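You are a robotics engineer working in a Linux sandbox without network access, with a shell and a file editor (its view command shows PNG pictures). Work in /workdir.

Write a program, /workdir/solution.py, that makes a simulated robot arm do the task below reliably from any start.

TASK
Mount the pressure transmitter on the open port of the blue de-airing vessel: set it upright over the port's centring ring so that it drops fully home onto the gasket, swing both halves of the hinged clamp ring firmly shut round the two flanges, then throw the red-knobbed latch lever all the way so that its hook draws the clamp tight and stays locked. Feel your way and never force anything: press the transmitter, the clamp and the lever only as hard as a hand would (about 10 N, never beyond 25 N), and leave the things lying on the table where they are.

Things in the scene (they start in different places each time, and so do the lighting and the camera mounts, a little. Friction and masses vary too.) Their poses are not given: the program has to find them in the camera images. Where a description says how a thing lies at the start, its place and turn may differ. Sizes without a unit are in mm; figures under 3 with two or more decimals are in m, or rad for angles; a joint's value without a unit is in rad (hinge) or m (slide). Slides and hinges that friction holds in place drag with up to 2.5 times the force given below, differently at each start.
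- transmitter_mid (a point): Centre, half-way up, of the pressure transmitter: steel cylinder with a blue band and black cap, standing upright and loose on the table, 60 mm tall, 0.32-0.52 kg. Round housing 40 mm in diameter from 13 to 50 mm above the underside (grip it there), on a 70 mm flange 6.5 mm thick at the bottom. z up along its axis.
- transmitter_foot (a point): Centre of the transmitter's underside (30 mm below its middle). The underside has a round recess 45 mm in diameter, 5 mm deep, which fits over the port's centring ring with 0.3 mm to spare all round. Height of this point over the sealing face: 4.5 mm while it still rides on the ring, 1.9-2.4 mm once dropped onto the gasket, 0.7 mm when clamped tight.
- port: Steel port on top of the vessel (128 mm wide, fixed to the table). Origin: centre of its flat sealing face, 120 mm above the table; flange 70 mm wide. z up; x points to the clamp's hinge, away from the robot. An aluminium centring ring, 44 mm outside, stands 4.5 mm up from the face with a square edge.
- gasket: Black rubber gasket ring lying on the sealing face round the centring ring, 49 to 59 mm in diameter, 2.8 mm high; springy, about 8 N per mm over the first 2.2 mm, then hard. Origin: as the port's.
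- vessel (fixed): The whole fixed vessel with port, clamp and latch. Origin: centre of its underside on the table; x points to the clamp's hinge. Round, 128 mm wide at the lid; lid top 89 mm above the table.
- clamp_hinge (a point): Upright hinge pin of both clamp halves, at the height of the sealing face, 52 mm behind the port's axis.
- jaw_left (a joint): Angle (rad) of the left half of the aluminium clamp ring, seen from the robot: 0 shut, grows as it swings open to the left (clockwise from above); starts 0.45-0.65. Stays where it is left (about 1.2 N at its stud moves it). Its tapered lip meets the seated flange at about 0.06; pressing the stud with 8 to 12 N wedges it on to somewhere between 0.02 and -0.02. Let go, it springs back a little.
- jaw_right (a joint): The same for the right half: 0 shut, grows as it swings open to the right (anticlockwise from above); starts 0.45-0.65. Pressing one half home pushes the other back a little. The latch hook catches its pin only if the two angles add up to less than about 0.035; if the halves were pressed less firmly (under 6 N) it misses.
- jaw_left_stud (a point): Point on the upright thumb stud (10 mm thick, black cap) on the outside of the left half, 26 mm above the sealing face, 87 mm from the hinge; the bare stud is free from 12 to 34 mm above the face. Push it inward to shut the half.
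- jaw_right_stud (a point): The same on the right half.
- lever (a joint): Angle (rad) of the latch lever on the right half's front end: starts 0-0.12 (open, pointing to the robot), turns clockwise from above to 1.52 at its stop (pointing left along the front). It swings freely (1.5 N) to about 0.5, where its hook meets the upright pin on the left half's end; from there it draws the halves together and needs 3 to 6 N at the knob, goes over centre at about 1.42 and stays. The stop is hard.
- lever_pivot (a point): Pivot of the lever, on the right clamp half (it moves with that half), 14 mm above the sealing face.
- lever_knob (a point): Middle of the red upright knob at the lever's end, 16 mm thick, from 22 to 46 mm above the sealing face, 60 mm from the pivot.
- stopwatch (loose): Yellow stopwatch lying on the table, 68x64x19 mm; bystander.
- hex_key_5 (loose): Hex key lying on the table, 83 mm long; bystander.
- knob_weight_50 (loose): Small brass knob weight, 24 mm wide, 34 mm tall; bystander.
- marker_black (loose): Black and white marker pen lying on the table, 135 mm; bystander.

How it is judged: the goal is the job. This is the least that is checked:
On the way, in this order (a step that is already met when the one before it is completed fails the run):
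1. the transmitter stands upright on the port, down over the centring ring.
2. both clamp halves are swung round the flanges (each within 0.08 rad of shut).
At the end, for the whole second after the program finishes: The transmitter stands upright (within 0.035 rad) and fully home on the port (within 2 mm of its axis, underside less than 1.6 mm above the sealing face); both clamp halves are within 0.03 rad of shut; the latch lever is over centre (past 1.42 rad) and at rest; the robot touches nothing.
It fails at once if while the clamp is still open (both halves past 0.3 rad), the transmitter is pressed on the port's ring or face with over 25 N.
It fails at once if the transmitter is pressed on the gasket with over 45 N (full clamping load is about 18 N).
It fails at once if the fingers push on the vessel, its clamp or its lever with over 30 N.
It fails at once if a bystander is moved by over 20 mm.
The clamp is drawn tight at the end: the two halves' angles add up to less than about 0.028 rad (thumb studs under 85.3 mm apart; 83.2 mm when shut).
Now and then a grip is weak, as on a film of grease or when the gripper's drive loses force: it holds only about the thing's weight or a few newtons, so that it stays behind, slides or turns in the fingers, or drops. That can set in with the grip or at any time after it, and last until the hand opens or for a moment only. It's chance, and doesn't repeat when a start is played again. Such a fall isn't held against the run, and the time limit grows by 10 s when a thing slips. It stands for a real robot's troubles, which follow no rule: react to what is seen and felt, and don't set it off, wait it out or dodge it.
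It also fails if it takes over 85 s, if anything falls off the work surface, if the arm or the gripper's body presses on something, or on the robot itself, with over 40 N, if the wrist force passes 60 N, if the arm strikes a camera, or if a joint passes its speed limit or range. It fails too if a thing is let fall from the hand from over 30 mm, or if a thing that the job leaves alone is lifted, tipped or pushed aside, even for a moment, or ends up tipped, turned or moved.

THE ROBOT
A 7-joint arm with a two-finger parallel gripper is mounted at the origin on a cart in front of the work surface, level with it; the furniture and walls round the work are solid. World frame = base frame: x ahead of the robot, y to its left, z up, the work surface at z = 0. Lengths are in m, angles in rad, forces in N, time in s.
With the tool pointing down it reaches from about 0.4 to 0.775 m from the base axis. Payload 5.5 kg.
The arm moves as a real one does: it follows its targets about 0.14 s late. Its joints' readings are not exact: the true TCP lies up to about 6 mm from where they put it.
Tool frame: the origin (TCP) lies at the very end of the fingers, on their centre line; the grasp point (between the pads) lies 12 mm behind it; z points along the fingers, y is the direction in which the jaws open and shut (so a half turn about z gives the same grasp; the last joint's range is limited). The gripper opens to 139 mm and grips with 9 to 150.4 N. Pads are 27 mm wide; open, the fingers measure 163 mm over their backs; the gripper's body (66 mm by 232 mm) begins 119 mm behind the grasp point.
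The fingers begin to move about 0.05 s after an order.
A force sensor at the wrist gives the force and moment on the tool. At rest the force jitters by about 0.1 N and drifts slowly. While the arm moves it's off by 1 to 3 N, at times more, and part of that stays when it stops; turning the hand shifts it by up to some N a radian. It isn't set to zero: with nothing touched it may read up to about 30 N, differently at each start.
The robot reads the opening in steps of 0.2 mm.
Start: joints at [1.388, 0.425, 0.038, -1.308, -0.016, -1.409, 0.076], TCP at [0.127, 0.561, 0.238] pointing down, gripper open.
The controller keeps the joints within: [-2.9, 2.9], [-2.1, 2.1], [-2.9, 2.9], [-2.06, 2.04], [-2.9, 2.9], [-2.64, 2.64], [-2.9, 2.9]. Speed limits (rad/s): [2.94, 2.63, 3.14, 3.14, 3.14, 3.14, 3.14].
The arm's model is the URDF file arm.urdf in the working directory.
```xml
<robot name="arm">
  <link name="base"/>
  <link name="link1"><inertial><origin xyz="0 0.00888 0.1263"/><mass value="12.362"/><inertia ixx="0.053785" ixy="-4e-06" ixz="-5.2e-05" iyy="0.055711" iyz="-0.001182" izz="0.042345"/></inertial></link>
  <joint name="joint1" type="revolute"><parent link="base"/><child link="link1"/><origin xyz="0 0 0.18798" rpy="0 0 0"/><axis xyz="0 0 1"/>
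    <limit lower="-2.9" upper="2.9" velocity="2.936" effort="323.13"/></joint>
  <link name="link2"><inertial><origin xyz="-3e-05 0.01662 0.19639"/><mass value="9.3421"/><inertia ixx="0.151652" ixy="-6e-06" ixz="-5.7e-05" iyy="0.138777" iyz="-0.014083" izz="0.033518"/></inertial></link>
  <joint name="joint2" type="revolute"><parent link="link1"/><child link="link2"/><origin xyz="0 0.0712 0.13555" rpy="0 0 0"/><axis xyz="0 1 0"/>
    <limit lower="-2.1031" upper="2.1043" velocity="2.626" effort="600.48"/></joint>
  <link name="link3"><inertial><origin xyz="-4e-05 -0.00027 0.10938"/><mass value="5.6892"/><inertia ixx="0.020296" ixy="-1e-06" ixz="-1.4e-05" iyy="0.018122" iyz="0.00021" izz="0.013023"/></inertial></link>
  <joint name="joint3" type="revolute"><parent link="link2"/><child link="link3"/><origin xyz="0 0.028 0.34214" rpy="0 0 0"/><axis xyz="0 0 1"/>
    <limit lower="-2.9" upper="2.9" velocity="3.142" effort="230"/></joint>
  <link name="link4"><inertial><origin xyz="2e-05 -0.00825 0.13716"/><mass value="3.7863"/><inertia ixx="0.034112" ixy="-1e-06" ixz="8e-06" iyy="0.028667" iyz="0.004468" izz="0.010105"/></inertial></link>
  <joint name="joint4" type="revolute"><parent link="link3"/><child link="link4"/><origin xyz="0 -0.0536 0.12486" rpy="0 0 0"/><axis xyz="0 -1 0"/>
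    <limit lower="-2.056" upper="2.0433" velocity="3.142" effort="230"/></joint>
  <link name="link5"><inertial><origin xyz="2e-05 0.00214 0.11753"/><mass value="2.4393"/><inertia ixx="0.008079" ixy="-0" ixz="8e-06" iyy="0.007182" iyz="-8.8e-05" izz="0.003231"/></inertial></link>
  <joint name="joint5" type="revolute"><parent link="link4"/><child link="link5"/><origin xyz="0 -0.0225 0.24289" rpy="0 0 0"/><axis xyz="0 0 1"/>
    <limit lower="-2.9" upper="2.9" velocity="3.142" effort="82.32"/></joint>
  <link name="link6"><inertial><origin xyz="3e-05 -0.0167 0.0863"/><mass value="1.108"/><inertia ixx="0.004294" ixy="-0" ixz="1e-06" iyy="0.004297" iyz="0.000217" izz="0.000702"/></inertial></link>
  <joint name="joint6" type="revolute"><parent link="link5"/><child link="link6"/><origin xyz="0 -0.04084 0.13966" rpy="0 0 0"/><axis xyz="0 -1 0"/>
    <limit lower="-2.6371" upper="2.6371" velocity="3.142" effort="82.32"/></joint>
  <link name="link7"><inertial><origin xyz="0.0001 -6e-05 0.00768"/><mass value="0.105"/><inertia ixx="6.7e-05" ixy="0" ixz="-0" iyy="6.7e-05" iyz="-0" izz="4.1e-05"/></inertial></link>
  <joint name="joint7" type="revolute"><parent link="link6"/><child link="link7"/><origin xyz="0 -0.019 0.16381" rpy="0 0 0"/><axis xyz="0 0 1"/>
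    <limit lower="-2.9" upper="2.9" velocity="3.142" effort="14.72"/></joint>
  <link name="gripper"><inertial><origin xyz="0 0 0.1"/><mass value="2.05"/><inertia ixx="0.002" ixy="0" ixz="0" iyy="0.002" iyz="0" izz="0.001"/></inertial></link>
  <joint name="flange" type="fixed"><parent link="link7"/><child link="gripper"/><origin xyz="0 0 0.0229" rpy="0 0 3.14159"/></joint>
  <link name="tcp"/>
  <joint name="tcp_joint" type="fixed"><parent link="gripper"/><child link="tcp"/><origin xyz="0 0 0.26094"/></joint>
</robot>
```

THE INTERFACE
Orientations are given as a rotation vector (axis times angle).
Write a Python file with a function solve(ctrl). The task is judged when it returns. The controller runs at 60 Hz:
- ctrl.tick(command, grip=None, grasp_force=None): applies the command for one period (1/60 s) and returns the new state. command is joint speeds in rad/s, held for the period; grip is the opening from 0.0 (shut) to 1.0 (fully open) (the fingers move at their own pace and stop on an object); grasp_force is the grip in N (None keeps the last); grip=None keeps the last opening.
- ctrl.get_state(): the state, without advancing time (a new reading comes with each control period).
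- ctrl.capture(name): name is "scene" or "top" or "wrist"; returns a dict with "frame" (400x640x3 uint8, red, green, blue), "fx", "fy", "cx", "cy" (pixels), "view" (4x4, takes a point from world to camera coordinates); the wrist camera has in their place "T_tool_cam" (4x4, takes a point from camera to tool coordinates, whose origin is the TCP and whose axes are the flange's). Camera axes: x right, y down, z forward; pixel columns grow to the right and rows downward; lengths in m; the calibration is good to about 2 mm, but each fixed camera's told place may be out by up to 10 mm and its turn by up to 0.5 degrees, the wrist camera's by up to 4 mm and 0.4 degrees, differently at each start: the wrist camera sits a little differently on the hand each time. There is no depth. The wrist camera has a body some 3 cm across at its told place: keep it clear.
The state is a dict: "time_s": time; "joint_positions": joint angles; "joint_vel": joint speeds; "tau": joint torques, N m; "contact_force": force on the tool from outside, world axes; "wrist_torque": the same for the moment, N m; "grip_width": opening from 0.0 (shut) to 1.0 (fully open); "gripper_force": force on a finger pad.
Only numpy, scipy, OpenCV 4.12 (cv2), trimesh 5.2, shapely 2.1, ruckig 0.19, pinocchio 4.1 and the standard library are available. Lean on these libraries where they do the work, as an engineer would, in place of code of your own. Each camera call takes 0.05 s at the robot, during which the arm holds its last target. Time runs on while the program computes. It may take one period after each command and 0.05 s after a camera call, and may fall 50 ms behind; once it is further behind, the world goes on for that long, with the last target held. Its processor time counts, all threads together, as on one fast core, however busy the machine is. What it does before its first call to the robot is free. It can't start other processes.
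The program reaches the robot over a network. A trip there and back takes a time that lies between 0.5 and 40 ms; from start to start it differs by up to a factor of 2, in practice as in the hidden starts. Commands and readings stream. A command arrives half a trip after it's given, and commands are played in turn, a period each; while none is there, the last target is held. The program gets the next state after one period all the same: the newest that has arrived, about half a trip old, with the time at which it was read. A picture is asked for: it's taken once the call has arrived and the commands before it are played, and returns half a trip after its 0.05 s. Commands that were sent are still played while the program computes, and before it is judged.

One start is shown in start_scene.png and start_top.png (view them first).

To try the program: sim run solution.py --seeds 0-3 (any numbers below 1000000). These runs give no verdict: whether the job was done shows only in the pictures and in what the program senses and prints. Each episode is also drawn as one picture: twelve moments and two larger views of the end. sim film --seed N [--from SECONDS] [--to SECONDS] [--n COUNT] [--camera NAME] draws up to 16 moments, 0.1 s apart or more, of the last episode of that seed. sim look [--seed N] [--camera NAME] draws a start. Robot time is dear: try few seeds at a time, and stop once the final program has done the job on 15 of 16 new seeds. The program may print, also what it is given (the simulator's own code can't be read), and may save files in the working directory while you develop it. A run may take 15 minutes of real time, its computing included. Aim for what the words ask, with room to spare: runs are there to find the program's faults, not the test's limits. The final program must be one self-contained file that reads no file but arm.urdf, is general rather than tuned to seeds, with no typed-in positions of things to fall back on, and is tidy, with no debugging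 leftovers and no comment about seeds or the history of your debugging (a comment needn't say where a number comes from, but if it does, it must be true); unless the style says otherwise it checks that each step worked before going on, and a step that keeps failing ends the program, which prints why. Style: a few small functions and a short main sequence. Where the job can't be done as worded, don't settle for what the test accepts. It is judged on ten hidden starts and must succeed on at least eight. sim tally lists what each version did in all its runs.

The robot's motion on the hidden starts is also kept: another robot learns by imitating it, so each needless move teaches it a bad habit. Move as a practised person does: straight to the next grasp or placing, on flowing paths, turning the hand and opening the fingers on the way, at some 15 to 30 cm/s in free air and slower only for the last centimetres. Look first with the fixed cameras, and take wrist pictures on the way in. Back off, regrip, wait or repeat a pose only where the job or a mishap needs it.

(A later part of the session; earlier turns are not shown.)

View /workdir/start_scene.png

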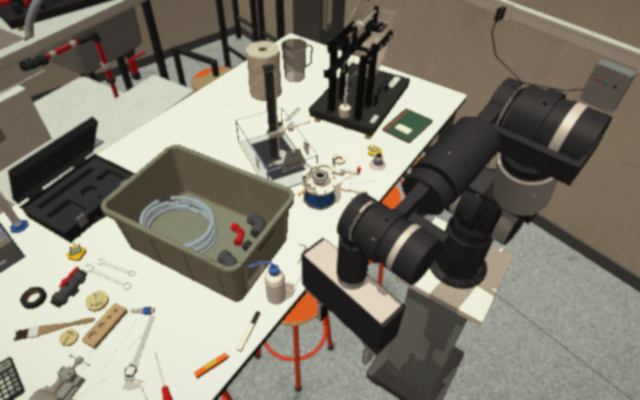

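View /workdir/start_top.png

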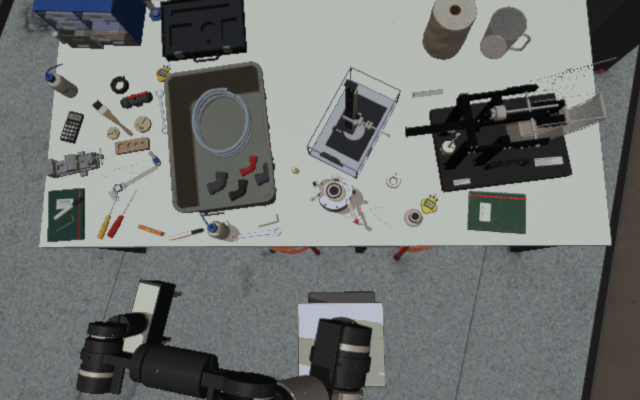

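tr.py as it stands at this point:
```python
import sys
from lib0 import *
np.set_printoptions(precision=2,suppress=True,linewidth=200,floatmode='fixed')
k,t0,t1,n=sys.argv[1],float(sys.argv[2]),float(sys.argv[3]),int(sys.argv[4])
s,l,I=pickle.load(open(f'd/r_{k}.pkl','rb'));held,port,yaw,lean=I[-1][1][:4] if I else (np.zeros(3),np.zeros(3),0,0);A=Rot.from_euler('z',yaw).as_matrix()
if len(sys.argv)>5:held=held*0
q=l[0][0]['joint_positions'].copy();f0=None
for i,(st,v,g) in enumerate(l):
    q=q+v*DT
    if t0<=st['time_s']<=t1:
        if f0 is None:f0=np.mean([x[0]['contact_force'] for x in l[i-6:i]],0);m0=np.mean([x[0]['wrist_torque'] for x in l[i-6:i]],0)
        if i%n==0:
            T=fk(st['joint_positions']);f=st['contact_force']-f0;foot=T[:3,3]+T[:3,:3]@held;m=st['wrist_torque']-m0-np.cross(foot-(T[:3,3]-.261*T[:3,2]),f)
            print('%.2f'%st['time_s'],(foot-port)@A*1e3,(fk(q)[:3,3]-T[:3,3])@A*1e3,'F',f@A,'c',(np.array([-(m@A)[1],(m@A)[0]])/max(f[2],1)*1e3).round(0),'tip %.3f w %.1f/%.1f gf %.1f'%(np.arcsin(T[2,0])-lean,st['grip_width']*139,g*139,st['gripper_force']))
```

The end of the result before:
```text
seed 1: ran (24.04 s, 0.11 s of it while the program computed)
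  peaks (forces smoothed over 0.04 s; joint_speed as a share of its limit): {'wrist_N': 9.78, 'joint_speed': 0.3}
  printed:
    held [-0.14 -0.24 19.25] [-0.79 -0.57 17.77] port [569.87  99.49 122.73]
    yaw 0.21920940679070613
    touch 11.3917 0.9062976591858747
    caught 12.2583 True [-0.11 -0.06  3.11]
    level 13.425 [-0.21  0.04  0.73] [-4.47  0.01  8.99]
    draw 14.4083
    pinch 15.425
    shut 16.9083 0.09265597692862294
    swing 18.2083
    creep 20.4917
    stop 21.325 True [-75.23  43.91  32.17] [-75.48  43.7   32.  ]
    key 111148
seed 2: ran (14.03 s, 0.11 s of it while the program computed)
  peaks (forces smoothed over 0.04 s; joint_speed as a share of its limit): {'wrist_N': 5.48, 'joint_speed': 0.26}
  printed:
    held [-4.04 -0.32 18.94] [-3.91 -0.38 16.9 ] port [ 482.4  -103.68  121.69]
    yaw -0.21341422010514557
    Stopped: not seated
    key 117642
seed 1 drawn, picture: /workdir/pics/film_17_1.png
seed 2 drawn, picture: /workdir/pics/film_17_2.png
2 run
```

```bash
cd /workdir; python tr.py 111148 10.6 13.6 3; python tr.py 111148 14.4 17.2 6 t;python tr.py 111148 18.1 22.2 6 t; python tr.py 117642 8.5 14 6
```

View /workdir/pics/film_17_2.png

```text
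10.62 [-2.60  0.04  6.37] [-0.21 -0.09 -1.03] F [ 0.25 -0.10 -0.29] c [-69.00  29.00] tip 0.081 w 39.0/0.0 gf 60.0
10.68 [-2.63  0.09  6.12] [-0.17 -0.15 -0.98] F [-0.15 -0.04 -0.02] c [43.00 11.00] tip 0.081 w 39.0/0.0 gf 60.0
10.72 [-2.64  0.03  5.93] [-0.15 -0.10 -0.99] F [-0.09 -0.07 -0.20] c [22.00 24.00] tip 0.081 w 39.0/0.0 gf 60.0
10.78 [-2.64 -0.02  5.72] [-0.14 -0.05 -0.98] F [-0.13  0.07  0.01] c [ 38.00 -18.00] tip 0.081 w 39.0/0.0 gf 60.0
10.82 [-2.65 -0.07  5.50] [-0.12  0.00 -0.96] F [-0.05  0.18  0.00] c [ 21.00 -50.00] tip 0.081 w 39.0/0.0 gf 60.0
10.88 [-2.64 -0.12  5.29] [-0.12  0.07 -0.95] F [0.10 0.03 0.08] c [-27.00 -16.00] tip 0.081 w 39.0/0.0 gf 60.0
10.93 [-2.65 -0.16  5.08] [-0.10  0.13 -0.95] F [ 0.18 -0.06  0.03] c [-46.00  18.00] tip 0.081 w 39.0/0.0 gf 60.0
10.97 [-2.63 -0.15  4.87] [-0.11  0.14 -0.94] F [ 0.18 -0.03  0.21] c [-50.00   5.00] tip 0.081 w 39.0/0.0 gf 60.0
11.03 [-2.64 -0.17  4.67] [-0.10  0.18 -0.94] F [0.05 0.05 0.04] c [-15.00 -12.00] tip 0.081 w 39.0/0.0 gf 60.0
11.07 [-2.64 -0.17  4.46] [-0.09  0.21 -0.92] F [0.01 0.12 0.16] c [ -3.00 -44.00] tip 0.081 w 39.0/0.0 gf 60.0
11.12 [-2.62 -0.15  4.26] [-0.10  0.21 -0.92] F [ 0.18  0.11 -0.20] c [-51.00 -31.00] tip 0.081 w 39.0/0.0 gf 60.0
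11.18 [-2.62 -0.15  4.05] [-0.10  0.24 -0.91] F [ 0.03 -0.00  0.02] c [-11.00  -5.00] tip 0.081 w 39.0/0.0 gf 60.0
11.22 [-2.60 -0.15  3.87] [-0.11  0.26 -0.93] F [-0.06 -0.07 -0.01] c [11.00  9.00] tip 0.081 w 39.0/0.0 gf 60.0
11.28 [-2.61 -0.10  3.66] [-0.10  0.23 -0.92] F [-0.08  0.04 -0.04] c [ 24.00 -12.00] tip 0.081 w 39.0/0.0 gf 60.0
11.32 [-2.57 -0.13  3.47] [-0.13  0.27 -0.93] F [ 0.03 -0.06  0.54] c [-10.00   8.00] tip 0.081 w 39.0/0.0 gf 60.0
11.38 [-2.54 -0.11  3.30] [-0.17  0.28 -0.97] F [ 0.13 -0.07  1.45] c [-65.00  18.00] tip 0.081 w 39.0/0.0 gf 60.0
11.43 [-2.51 -0.11  3.15] [-0.03  0.28 -0.12] F [ 0.09 -0.04  1.87] c [-46.00  18.00] tip 0.081 w 39.0/0.0 gf 60.0
11.47 [-2.51 -0.11  3.11] [ 0.22  0.28 -0.09] F [ 0.00 -0.15  2.26] c [-21.00  34.00] tip 0.081 w 39.0/0.0 gf 60.0
11.53 [-2.52 -0.12  3.11] [ 0.48  0.30 -0.07] F [ 0.02 -0.09  2.34] c [-19.00  22.00] tip 0.081 w 39.0/0.0 gf 60.0
11.57 [-2.51 -0.13  3.06] [ 0.72  0.31 -0.02] F [-0.04 -0.09  2.54] c [-7.00 27.00] tip 0.081 w 39.0/0.0 gf 60.0
11.62 [-2.37 -0.12  3.01] [0.83 0.31 0.03] F [-1.77 -0.13  2.39] c [-20.00  28.00] tip 0.081 w 39.0/0.0 gf 60.0
11.68 [-2.08 -0.11  3.01] [0.76 0.30 0.04] F [-1.75 -0.45  2.36] c [-30.00  47.00] tip 0.081 w 39.0/0.0 gf 60.0
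11.72 [-1.88 -0.11  3.03] [0.77 0.30 0.02] F [-1.99 -0.44  2.44] c [-11.00  42.00] tip 0.081 w 39.0/0.0 gf 60.0
11.78 [-1.63 -0.12  3.06] [ 0.72  0.30 -0.01] F [-1.78 -0.13  2.10] c [-29.00  15.00] tip 0.081 w 39.0/0.0 gf 60.0
11.82 [-1.36 -0.13  3.10] [ 0.67  0.31 -0.05] F [-1.83 -0.21  2.19] c [-13.00  24.00] tip 0.081 w 39.0/0.0 gf 60.0
11.88 [-1.09 -0.11  3.15] [ 0.60  0.29 -0.09] F [-1.95 -0.32  2.18] c [13.00 37.00] tip 0.081 w 39.0/0.0 gf 60.0
11.93 [-0.83 -0.09  3.20] [ 0.56  0.27 -0.14] F [-1.60 -0.37  2.02] c [-22.00  44.00] tip 0.081 w 39.0/0.0 gf 60.0
11.97 [-0.59 -0.08  3.24] [ 0.54  0.25 -0.19] F [-1.61 -0.69  1.86] c [-4.00 93.00] tip 0.081 w 39.0/0.0 gf 60.0
12.03 [-0.38 -0.06  3.29] [ 0.55  0.23 -0.24] F [-1.94 -0.49  1.37] c [-56.00  96.00] tip 0.081 w 39.0/0.0 gf 60.0
12.07 [-0.37 -0.09  3.25] [ 0.74  0.25 -0.21] F [-2.53 -0.36  1.35] c [-23.00  72.00] tip 0.080 w 39.0/0.0 gf 60.0
12.12 [-0.30 -0.08  3.22] [ 0.85  0.23 -0.19] F [-3.11 -0.45  1.47] c [-55.00  78.00] tip 0.080 w 39.0/0.0 gf 60.0
12.18 [-0.20 -0.07  3.20] [ 0.91  0.22 -0.18] F [-4.04 -0.31  1.70] c [-24.00  53.00] tip 0.080 w 39.0/0.0 gf 60.0
12.22 [-0.14 -0.06  3.16] [ 0.98  0.20 -0.14] F [-4.69 -0.21  2.09] c [-37.00  34.00] tip 0.079 w 39.0/0.0 gf 60.0
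12.28 [-0.06 -0.08  3.12] [ 0.95  0.23 -0.11] F [-5.41 -0.23  1.97] c [-46.00  40.00] tip 0.079 w 39.0/0.0 gf 60.0
12.32 [-0.02 -0.07  3.08] [ 0.81  0.22 -0.08] F [-5.88 -0.30  2.27] c [-60.00  46.00] tip 0.079 w 39.0/0.0 gf 60.0
12.38 [ 0.01 -0.07  3.06] [ 0.69  0.22 -0.09] F [-6.14 -0.30  2.67] c [-35.00  41.00] tip 0.079 w 39.0/0.0 gf 60.0
12.43 [ 0.00 -0.07  3.05] [ 0.61  0.22 -0.13] F [-6.05 -0.29  2.60] c [-35.00  39.00] tip 0.079 w 39.0/0.0 gf 60.0
12.47 [-0.05 -0.07  3.08] [ 0.60  0.21 -0.25] F [-5.84 -0.31  1.51] c [-25.00  47.00] tip 0.078 w 39.0/0.0 gf 60.0
12.53 [-0.12 -0.06  3.16] [ 0.63  0.21 -0.46] F [-5.47 -0.42  0.07] c [28.00 44.00] tip 0.077 w 39.0/0.0 gf 60.0
12.57 [-0.18 -0.05  3.23] [ 0.67  0.19 -0.70] F [-5.05 -0.20 -0.73] c [50.00 -1.00] tip 0.076 w 39.0/0.0 gf 60.0
12.62 [-0.16 -0.00  3.28] [ 0.62  0.14 -0.95] F [-5.21 -0.13 -1.46] c [ 60.00 -14.00] tip 0.073 w 39.0/0.0 gf 60.0
12.68 [-0.12  0.02  3.21] [ 0.54  0.11 -1.08] F [-5.38 -1.12 -0.38] c [  55.00 -115.00] tip 0.070 w 39.0/0.0 gf 60.0
12.72 [-0.05  0.05  3.02] [ 0.39  0.04 -1.09] F [-5.76 -1.95  1.55] c [79.00 -2.00] tip 0.065 w 39.0/0.0 gf 60.0
12.78 [0.02 0.05 2.78] [ 0.24 -0.02 -1.00] F [-5.77 -1.33  3.60] c [20.00 -4.00] tip 0.061 w 39.0/0.0 gf 60.0
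12.82 [0.03 0.06 2.51] [ 0.13 -0.06 -0.88] F [-5.48 -0.63  4.20] c [  1.00 -12.00] tip 0.056 w 39.0/0.0 gf 60.0
12.88 [0.06 0.08 2.30] [ 0.02 -0.09 -0.80] F [-5.04 -0.52  4.38] c [-13.00  -8.00] tip 0.051 w 39.0/0.0 gf 60.0
12.93 [0.07 0.08 2.15] [-0.04 -0.09 -0.78] F [-4.66 -0.67  5.00] c [-25.00  -4.00] tip 0.046 w 39.0/0.0 gf 60.0
12.97 [0.05 0.08 2.01] [-0.08 -0.10 -0.77] F [-4.60 -0.66  4.93] c [-17.00  -3.00] tip 0.041 w 39.0/0.0 gf 60.0
13.03 [0.04 0.06 1.88] [-0.12 -0.09 -0.76] F [-4.93 -0.58  4.88] c [16.00 -1.00] tip 0.037 w 39.0/0.0 gf 60.0
13.07 [0.04 0.06 1.77] [-0.18 -0.11 -0.78] F [-4.47 -0.11  4.69] c [  5.00 -19.00] tip 0.032 w 39.0/0.0 gf 60.0
13.12 [0.02 0.07 1.64] [-0.21 -0.11 -0.77] F [-4.11  0.02  4.75] c [  4.00 -19.00] tip 0.027 w 39.0/0.0 gf 60.0
13.18 [-0.02  0.07  1.51] [-0.24 -0.10 -0.75] F [-4.13  0.16  4.57] c [ 23.00 -16.00] tip 0.022 w 39.0/0.0 gf 60.0
13.22 [-0.03  0.05  1.36] [-0.29 -0.06 -0.69] F [-3.70 -0.01  4.73] c [12.00  2.00] tip 0.017 w 39.0/0.0 gf 60.0
13.28 [-0.04  0.03  1.17] [-0.35 -0.03 -0.55] F [-3.43  0.62  5.35] c [  1.00 -20.00] tip 0.013 w 39.0/0.0 gf 60.0
13.32 [-0.09  0.06  0.98] [-0.37 -0.02 -0.36] F [-3.83  0.96  7.00] c [ 12.00 -20.00] tip 0.008 w 39.0/0.0 gf 60.0
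13.38 [-0.18  0.03  0.80] [-0.36  0.04 -0.13] F [-4.14  1.08  8.81] c [ 17.00 -13.00] tip 0.005 w 39.0/0.0 gf 60.0
13.43 [-0.21  0.04  0.73] [-0.42  0.08  0.00] F [-4.17  0.75  9.13] c [20.00 -1.00] tip 0.003 w 39.0/0.0 gf 60.0
13.47 [-0.25  0.04  0.76] [-0.40  0.08 -0.02] F [-3.99  0.64  7.60] c [36.00 -7.00] tip 0.002 w 39.0/85.0 gf 60.0
13.53 [0.05 0.09 0.91] [-0.69  0.02 -0.17] F [-0.30 -0.12  4.09] c [80.00 -3.00] tip 0.002 w 43.8/85.0 gf 0.0
13.57 [0.41 0.11 1.11] [-1.01  0.01 -0.37] F [ 0.09 -0.07  4.60] c [59.00 -2.00] tip 0.003 w 55.1/85.0 gf 0.0
14.47 [45.81 -0.35 21.30] [ 0.00  0.36 -0.28] F [-0.18  0.12 -0.47] c [ 20.00 -51.00] tip 0.100 w 137.7/139.0 gf 0.0
14.57 [46.13 -0.23 21.33] [-3.21  0.24 -0.32] F [-0.02  0.32 -0.12] c [-21.00 -87.00] tip 0.101 w 138.8/139.0 gf 0.0
14.68 [44.53 -0.01 20.22] [-7.34  0.01  0.79] F [ 1.52  0.08 -0.28] c [-327.00  -17.00] tip 0.100 w 139.0/139.0 gf 0.0
14.78 [39.22  0.27 19.52] [-8.04 -0.27  1.49] F [ 0.97 -0.14 -1.00] c [-256.00   43.00] tip 0.098 w 139.0/139.0 gf 0.0
14.88 [33.66  0.32 20.75] [-8.47 -0.32  0.26] F [ 0.53 -0.19  0.36] c [-177.00   52.00] tip 0.100 w 139.0/139.0 gf 0.0
14.97 [28.37  0.02 21.98] [-9.19 -0.02 -0.97] F [ 4.15 -1.89 -1.88] c [-52.00 -88.00] tip 0.102 w 139.0/139.0 gf 1.8
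15.07 [23.02 -0.60 22.40] [-9.83  0.60 -1.39] F [ 4.99 -2.35  0.03] c [-189.00   89.00] tip 0.104 w 139.0/139.0 gf 2.0
15.18 [18.03 -0.24 22.43] [-10.85   0.24  -1.42] F [10.05  1.22 -0.77] c [-68.00 -71.00] tip 0.105 w 139.0/139.0 gf 4.3
15.28 [11.41  0.13 22.16] [-10.22  -0.12  -1.15] F [ 5.24  1.21 -0.17] c [ -31.00 -208.00] tip 0.104 w 139.0/139.0 gf 2.0
15.38 [ 4.13  0.11 21.72] [-8.37 -0.11 -0.71] F [ 2.90 -0.26 -0.14] c [-227.00  293.00] tip 0.101 w 139.0/139.0 gf 1.4
15.47 [-1.80  0.07 21.66] [-5.89 -0.05 -0.64] F [1.69 0.58 0.09] c [-31.00 174.00] tip 0.101 w 139.0/136.5 gf 1.2
15.57 [-5.50 -0.12 21.91] [-4.79  0.14 -0.92] F [ 3.49 -0.48 -1.05] c [67.00  3.00] tip 0.102 w 136.1/131.5 gf 2.4
15.68 [-8.60 -0.19 21.78] [-4.02  0.18 -0.79] F [ 2.51 -0.03  2.13] c [ 10.00 -33.00] tip 0.102 w 131.3/126.5 gf 2.7
15.78 [-11.36  -0.20  21.45] [-3.48  0.18 -0.40] F [ 1.94 -0.11  2.73] c [-29.00 -29.00] tip 0.101 w 126.4/121.5 gf 3.0
15.88 [-13.83  -0.20  21.27] [-3.11  0.18 -0.15] F [ 1.20 -0.60  3.23] c [-0.00  7.00] tip 0.100 w 121.5/116.5 gf 3.0
15.97 [-16.05  -0.17  21.29] [-2.87  0.12 -0.09] F [ 1.58 -0.91  2.03] c [-25.00  28.00] tip 0.100 w 116.4/111.5 gf 2.9
16.07 [-18.11  -0.12  21.32] [-2.55  0.02 -0.09] F [ 1.71 -1.25 -0.27] c [ 41.00 120.00] tip 0.100 w 111.4/106.7 gf 2.7
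16.18 [-19.92  -0.11  21.36] [-2.02 -0.06 -0.15] F [ 2.44 -0.37 -1.71] c [  2.00 -30.00] tip 0.100 w 106.9/103.1 gf 2.4
16.27 [-21.32  -0.07  21.43] [-1.51 -0.12 -0.26] F [ 2.75 -0.11 -2.06] c [-86.00 -83.00] tip 0.100 w 103.1/100.3 gf 2.3
16.38 [-22.29  -0.11  21.44] [-1.18 -0.10 -0.33] F [ 2.99 -0.69 -2.13] c [-61.00  62.00] tip 0.101 w 100.3/98.2 gf 2.9
16.48 [-22.99  -0.15  21.43] [-0.95 -0.09 -0.37] F [ 2.82 -0.30 -1.84] c [-18.00  47.00] tip 0.101 w 98.3/96.6 gf 3.6
16.57 [-23.50  -0.21  21.42] [-0.81 -0.05 -0.39] F [ 3.05 -0.07 -1.00] c [-79.00  42.00] tip 0.101 w 96.7/95.3 gf 4.4
16.68 [-23.88  -0.23  21.39] [-0.76 -0.04 -0.39] F [ 2.84  0.09 -0.33] c [-17.00  53.00] tip 0.101 w 95.4/94.1 gf 5.0
16.77 [-24.25  -0.24  21.39] [-0.73 -0.02 -0.39] F [2.97 0.12 0.12] c [-54.00 102.00] tip 0.101 w 94.3/92.9 gf 5.8
16.88 [-24.59  -0.23  21.38] [-0.71 -0.02 -0.37] F [2.92 0.38 0.19] c [-29.00  73.00] tip 0.101 w 93.0/91.7 gf 6.5
16.98 [-24.93  -0.24  21.40] [-0.38 -0.00 -0.39] F [0.50 0.67 1.06] c [-115.00  -82.00] tip 0.101 w 92.5/104.0 gf 0.1
17.07 [-25.51  -0.41  21.19] [ 0.11  0.17 -0.17] F [ 0.03 -0.23 -0.14] c [-51.00  51.00] tip 0.100 w 102.3/104.0 gf 0.0
17.18 [-25.54  -0.44  21.18] [-2.07  0.21  0.39] F [ 0.20 -0.04 -0.04] c [-82.00  13.00] tip 0.100 w 103.8/104.0 gf 0.0
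18.18 [-110.14  -14.30   32.95] [-13.13  -5.72  -0.94] F [-0.48 -0.45  0.36] c [ 90.00 101.00] tip -0.000 w 46.0/46.0 gf 0.0
18.27 [-119.56  -17.82   33.35] [-7.16 -3.47 -1.34] F [-0.65 -0.38  0.16] c [55.00 55.00] tip 0.000 w 45.6/28.0 gf 0.0
18.38 [-124.62  -20.05   33.81] [-2.46 -0.93 -1.80] F [-1.13 -1.03  0.49] c [192.00 213.00] tip 0.002 w 31.4/28.0 gf 0.0
18.48 [-126.17  -20.67   33.30] [-1.00  1.02 -1.29] F [-0.78 -0.38 -0.05] c [176.00 106.00] tip 0.002 w 28.5/28.0 gf 0.0
18.57 [-126.73  -20.42   32.77] [-0.54  3.11 -0.76] F [-0.84 -0.85 -0.26] c [196.00 178.00] tip 0.001 w 28.1/28.0 gf 0.0
18.68 [-127.07  -18.83   32.42] [-0.18  4.86 -0.41] F [-0.27 -1.57  0.10] c [ 60.00 374.00] tip 0.000 w 28.1/28.0 gf 0.0
18.77 [-127.19  -15.97   32.20] [ 0.24  6.30 -0.19] F [-1.23  0.12  0.27] c [304.00 -54.00] tip -0.000 w 28.1/28.0 gf 0.0
18.88 [-126.98  -12.55   32.19] [ 0.74  7.73 -0.18] F [-0.74 -3.17  0.44] c [254.00 162.00] tip -0.000 w 28.1/28.0 gf 1.2
18.98 [-126.62   -8.09   32.22] [ 1.51  8.14 -0.21] F [ 0.60 -1.86 -1.05] c [ 221.00 -122.00] tip 0.000 w 28.1/28.0 gf 1.1
19.07 [-125.91   -3.31   32.26] [ 2.33  8.13 -0.25] F [-1.22 -3.11 -1.55] c [480.00 195.00] tip 0.001 w 28.1/28.0 gf 1.1
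19.18 [-124.56    1.36   32.19] [ 2.91  8.09 -0.18] F [-4.98 -2.86  0.46] c [549.00 154.00] tip 0.001 w 28.1/28.0 gf 1.4
19.27 [-122.91    5.88   32.14] [ 3.55  8.01 -0.13] F [-3.15 -2.30  0.74] c [41.00 74.00] tip 0.001 w 28.1/28.0 gf 1.4
19.38 [-120.85   10.32   32.12] [ 4.16  7.82 -0.11] F [-4.74 -2.09  0.91] c [379.00  95.00] tip 0.001 w 28.1/28.0 gf 1.4
19.48 [-118.38   14.75   32.09] [ 4.68  7.39 -0.08] F [-5.20 -1.51  0.76] c [500.00  18.00] tip 0.001 w 28.1/28.0 gf 1.4
19.57 [-115.58   18.92   32.07] [ 5.21  6.96 -0.05] F [-4.85 -0.37  0.61] c [ 396.00 -203.00] tip 0.001 w 28.1/28.0 gf 1.4
19.68 [-112.40   22.86   32.07] [ 5.65  6.47 -0.06] F [-6.56 -0.67  1.37] c [618.00 -42.00] tip 0.001 w 28.1/28.0 gf 1.4
19.77 [-108.95   26.50   32.05] [ 6.09  5.98 -0.04] F [-4.73 -1.11  0.95] c [311.00 159.00] tip 0.001 w 28.1/28.0 gf 1.4
19.88 [-105.17   29.86   32.04] [ 6.46  5.42 -0.03] F [-4.91  0.80  0.65] c [ 370.00 -244.00] tip 0.001 w 28.1/28.0 gf 1.4
19.98 [-101.13   32.89   32.03] [ 6.78  4.85 -0.02] F [-6.07  1.41  1.18] c [ 574.00 -282.00] tip 0.001 w 28.1/28.0 gf 1.4
20.07 [-96.84  35.60  32.02] [ 6.93  4.18 -0.01] F [-6.26  2.13  1.25] c [ 616.00 -370.00] tip 0.001 w 28.1/28.0 gf 1.4
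20.18 [-92.44  37.87  31.99] [6.50 3.38 0.02] F [-5.13  2.77  2.15] c [ 243.00 -267.00] tip 0.001 w 28.1/28.0 gf 1.4
20.27 [-88.25  39.59  31.91] [5.42 2.59 0.10] F [-4.17  3.13  1.59] c [ 223.00 -425.00] tip 0.001 w 28.1/28.0 gf 1.3
20.38 [-84.74  40.72  31.81] [4.10 2.02 0.20] F [-3.97  2.34  1.64] c [ 234.00 -300.00] tip 0.001 w 28.1/28.0 gf 1.3
20.48 [-82.12  41.45  31.77] [2.70 1.56 0.24] F [-3.81  2.03  1.20] c [ 326.00 -347.00] tip 0.001 w 28.1/28.0 gf 1.2
20.57 [-80.45  41.88  31.78] [1.96 1.35 0.23] F [-4.08  1.75  1.10] c [ 474.00 -414.00] tip 0.001 w 28.1/28.0 gf 1.2
20.68 [-79.22  42.27  31.99] [1.43 1.12 0.03] F [-3.80  1.30 -1.21] c [ 571.00 -472.00] tip 0.001 w 28.1/28.0 gf 1.1
20.77 [-78.25  42.68  32.16] [ 1.15  0.88 -0.15] F [-3.89  1.48 -1.44] c [ 601.00 -555.00] tip 0.001 w 28.1/28.0 gf 1.1
20.88 [-77.43  43.06  32.29] [ 1.00  0.67 -0.28] F [-4.23  1.15 -1.87] c [ 688.00 -448.00] tip 0.001 w 28.1/28.0 gf 1.1
20.98 [-76.70  43.36  32.34] [ 0.95  0.54 -0.32] F [-3.77  1.70 -1.66] c [ 543.00 -551.00] tip 0.000 w 28.1/28.0 gf 1.1
21.07 [-75.98  43.64  32.33] [ 0.91  0.42 -0.32] F [-4.13  1.73 -1.38] c [ 614.00 -479.00] tip 0.000 w 28.1/28.0 gf 1.1
21.18 [-75.40  43.84  32.30] [ 1.02  0.39 -0.29] F [-5.14  1.73 -1.54] c [ 444.00 -512.00] tip 0.000 w 28.1/28.0 gf 1.9
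21.27 [-75.28  43.90  32.22] [ 1.57  0.50 -0.21] F [-7.47  1.38  0.25] c [ 397.00 -573.00] tip 0.000 w 28.1/28.0 gf 3.0
21.38 [-75.17  43.93  32.14] [ 1.72  0.53 -0.12] F [-9.99  1.20  1.81] c [ 223.00 -280.00] tip -0.000 w 28.1/28.0 gf 4.1
21.48 [-75.15  43.98  32.01] [-0.32 -0.02 -0.00] F [-10.46   1.73   4.13] c [  79.00 -144.00] tip -0.000 w 28.1/28.0 gf 4.4
21.57 [-75.48  43.94  31.78] [-3.77 -0.90  0.23] F [-3.29  1.57  1.58] c [ 313.00 -338.00] tip -0.000 w 28.1/28.0 gf 1.0
21.68 [-77.27  43.76  31.41] [-3.81 -1.18  0.69] F [-1.35  2.71 -0.02] c [ 484.00 -592.00] tip -0.000 w 28.1/28.0 gf 0.0
21.77 [-79.92  43.49  32.28] [-1.22 -0.92  2.09] F [-1.43  2.52 -0.22] c [ 430.00 -548.00] tip -0.000 w 28.1/28.0 gf 0.0
21.88 [-80.16  43.49  34.18] [-0.98 -0.92  8.34] F [-0.89  2.51 -0.63] c [ 405.00 -535.00] tip 0.000 w 28.1/28.0 gf 0.0
21.98 [-81.69  43.38  39.22] [ 0.55 -0.81 16.74] F [-2.53  2.09 -2.11] c [ 740.00 -426.00] tip -0.001 w 28.1/28.0 gf 0.0
22.07 [-81.48  43.06  50.38] [ 0.34 -0.49 20.56] F [-0.65  2.50 -0.62] c [ 282.00 -548.00] tip -0.001 w 28.1/28.0 gf 0.0
22.18 [-80.85  42.87  65.00] [-0.29 -0.30 20.53] F [-1.33  3.47 -0.80] c [ 461.00 -786.00] tip -0.000 w 28.1/28.0 gf 0.0
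8.51 [-53.64  -9.73  64.13] [-6.40  4.85 -3.13] F [-0.91  0.30 -0.11] c [279.00 -86.00] tip 0.004 w 39.0/0.0 gf 60.0
8.61 [-57.97  -6.18  62.87] [-2.19  1.37 -1.87] F [-0.19  0.02 -0.64] c [176.00 -65.00] tip 0.003 w 39.0/0.0 gf 60.0
8.71 [-59.46  -5.43  61.66] [-0.74  0.62 -0.67] F [ 0.21 -0.35 -0.66] c [120.00 -18.00] tip 0.001 w 39.0/0.0 gf 60.0
8.87 [-59.92  -5.45  61.21] [ 0.07  0.66 -0.41] F [ 0.51 -0.51  0.10] c [49.00 -9.00] tip 0.000 w 39.0/0.0 gf 60.0
8.97 [-59.72  -5.33  61.08] [ 3.29  0.83 -2.15] F [ 0.06 -0.61 -0.03] c [123.00  11.00] tip 0.001 w 39.0/0.0 gf 60.0
9.07 [-57.20  -5.01  60.33] [ 9.83  1.29 -6.34] F [-0.55 -0.89  0.60] c [191.00  67.00] tip 0.006 w 39.0/0.0 gf 60.0
9.17 [-50.22  -4.51  57.23] [ 15.58   1.87 -10.12] F [-0.05 -1.78  0.05] c [ 87.00 340.00] tip 0.016 w 39.0/0.0 gf 60.0
9.27 [-39.53  -3.66  51.39] [ 18.17   2.14 -11.43] F [ 0.12 -0.72 -0.37] c [93.00 67.00] tip 0.030 w 39.0/0.0 gf 60.0
9.37 [-27.23  -2.60  44.15] [ 17.10   2.02 -10.40] F [0.17 0.04 0.23] c [  57.00 -111.00] tip 0.047 w 39.0/0.0 gf 60.0
9.47 [-15.77  -1.38  37.01] [11.62  1.27 -9.27] F [ 1.31  0.12 -0.48] c [-170.00  -89.00] tip 0.061 w 39.0/0.0 gf 60.0
9.57 [-7.72 -0.16 30.45] [ 4.98  0.14 -9.10] F [ 1.73 -0.21 -0.17] c [-275.00   57.00] tip 0.072 w 39.0/0.0 gf 60.0
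9.67 [-4.17  0.39 24.08] [ 1.53 -0.41 -8.73] F [0.85 0.33 0.01] c [-129.00  -87.00] tip 0.077 w 39.0/0.0 gf 60.0
9.77 [-3.03  0.23 18.37] [ 0.44 -0.25 -8.49] F [ 0.13 -0.73 -0.32] c [ 37.00 168.00] tip 0.079 w 39.0/0.0 gf 60.0
9.87 [-2.63  0.15 13.12] [ 0.06 -0.17 -5.37] F [ 0.02 -0.20 -0.66] c [78.00 34.00] tip 0.080 w 39.0/0.0 gf 60.0
9.97 [-2.85  0.13  9.28] [ 0.29 -0.17 -1.81] F [-0.09 -0.81 -0.32] c [ 42.00 198.00] tip 0.080 w 39.0/0.0 gf 60.0
10.07 [-2.61  0.13  8.07] [ 0.12 -0.21 -0.99] F [-0.02 -0.49  0.05] c [ 16.00 110.00] tip 0.080 w 39.0/0.0 gf 60.0
10.17 [-2.16  0.19  7.96] [-0.36 -0.32 -1.28] F [ 0.23 -0.43 -0.09] c [ -9.00 103.00] tip 0.081 w 39.0/0.0 gf 60.0
10.27 [-2.07  0.24  7.67] [-0.59 -0.43 -1.39] F [ 0.17 -0.62 -0.27] c [ -2.00 153.00] tip 0.082 w 39.0/0.0 gf 60.0
10.37 [-1.87  0.26  7.37] [-0.95 -0.52 -1.49] F [ 0.04 -0.53 -0.15] c [ 19.00 130.00] tip 0.082 w 39.0/0.0 gf 60.0
10.47 [-1.47  0.31  7.23] [-1.59 -0.65 -1.75] F [-0.04 -0.49 -0.28] c [ 56.00 117.00] tip 0.083 w 39.0/0.0 gf 60.0
10.57 [-1.02  0.36  7.21] [-2.39 -0.79 -2.13] F [-0.03 -0.51 -0.38] c [ 49.00 121.00] tip 0.083 w 39.0/0.0 gf 60.0
10.67 [-0.47  0.25  7.36] [-3.44 -0.78 -2.68] F [ 0.20 -0.16 -0.29] c [-20.00  29.00] tip 0.085 w 39.0/0.0 gf 60.0
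10.77 [0.08 0.03 7.52] [-4.65 -0.61 -3.24] F [ 0.24 -0.35 -0.12] c [-41.00  70.00] tip 0.086 w 39.0/0.0 gf 60.0
10.87 [ 0.66 -0.02  7.69] [-6.05 -0.55 -3.81] F [-0.01 -0.62 -0.09] c [ 21.00 143.00] tip 0.087 w 39.0/0.0 gf 60.0
10.97 [1.31 0.02 7.97] [-7.69 -0.58 -4.48] F [ 0.05 -0.37 -0.42] c [ 8.00 76.00] tip 0.089 w 39.0/0.0 gf 60.0
11.07 [2.31 0.02 8.96] [-9.87 -0.58 -5.87] F [-0.19 -0.68  0.01] c [ 43.00 164.00] tip 0.092 w 39.0/0.0 gf 60.0
11.17 [ 3.49  0.05 10.43] [-12.52  -0.61  -7.74] F [-0.28 -0.03 -0.00] c [56.00 -6.00] tip 0.096 w 39.0/0.0 gf 60.0
11.27 [ 4.75  0.08 12.05] [-15.60  -0.63  -9.75] F [-0.12 -0.21 -0.08] c [ 8.00 16.00] tip 0.100 w 39.0/0.0 gf 60.0
11.37 [ 6.12  0.46 13.85] [-19.14  -1.06 -11.94] F [-0.21 -0.91 -0.31] c [ 33.00 214.00] tip 0.105 w 39.0/0.0 gf 60.0
11.47 [ 7.62  1.02 15.96] [-23.20  -1.80 -14.45] F [ 0.03 -0.50 -0.25] c [-52.00 110.00] tip 0.111 w 39.0/0.0 gf 60.0
11.57 [ 9.29  1.52 18.49] [-27.86  -2.65 -17.37] F [-0.05 -0.38 -0.60] c [-17.00  80.00] tip 0.117 w 39.0/0.0 gf 60.0
11.67 [11.12  1.85 21.46] [-33.15  -3.45 -20.72] F [ 0.12 -0.22 -0.77] c [-75.00  44.00] tip 0.124 w 39.0/0.0 gf 60.0
11.77 [13.13  1.99 24.96] [-39.13  -4.13 -24.61] F [0.16 0.05 0.36] c [-203.00  -44.00] tip 0.133 w 39.0/0.0 gf 60.0
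11.87 [15.33  2.10 29.02] [-45.87  -4.80 -29.05] F [ 0.38 -0.65 -0.17] c [-251.00  134.00] tip 0.142 w 39.0/0.0 gf 60.0
11.97 [17.68  2.22 33.69] [-53.35  -5.51 -34.10] F [0.03 0.24 0.42] c [-240.00 -106.00] tip 0.153 w 39.0/0.0 gf 60.0
12.07 [20.20  2.36 39.07] [-61.67  -6.28 -39.85] F [ 0.40 -0.08 -0.54] c [-272.00  -15.00] tip 0.164 w 39.0/0.0 gf 60.0
12.17 [22.91  2.60 45.25] [-70.86  -7.19 -46.40] F [ 0.32  0.46 -1.36] c [-209.00 -164.00] tip 0.178 w 39.0/0.0 gf 60.0
12.27 [25.66  2.87 52.21] [-80.81  -8.19 -53.72] F [ 0.74 -1.03 -0.28] c [-465.00  218.00] tip 0.192 w 39.0/0.0 gf 60.0
12.37 [28.52  3.16 60.10] [-91.62  -9.29 -61.96] F [-0.44  0.35 -0.49] c [-180.00 -155.00] tip 0.208 w 39.0/0.0 gf 60.0
12.47 [31.36  3.48 68.92] [-103.15  -10.50  -71.12] F [-0.01 -1.23 -0.39] c [-343.00  252.00] tip 0.226 w 39.0/0.0 gf 60.0
12.57 [34.09  3.76 78.72] [-115.30  -11.74  -81.25] F [ 0.35 -0.23 -0.98] c [-421.00   -9.00] tip 0.245 w 39.0/0.0 gf 60.0
12.67 [36.60  4.03 89.48] [-127.89  -13.04  -92.33] F [ 0.38 -0.57  0.11] c [-616.00   67.00] tip 0.265 w 39.0/0.0 gf 60.0
```

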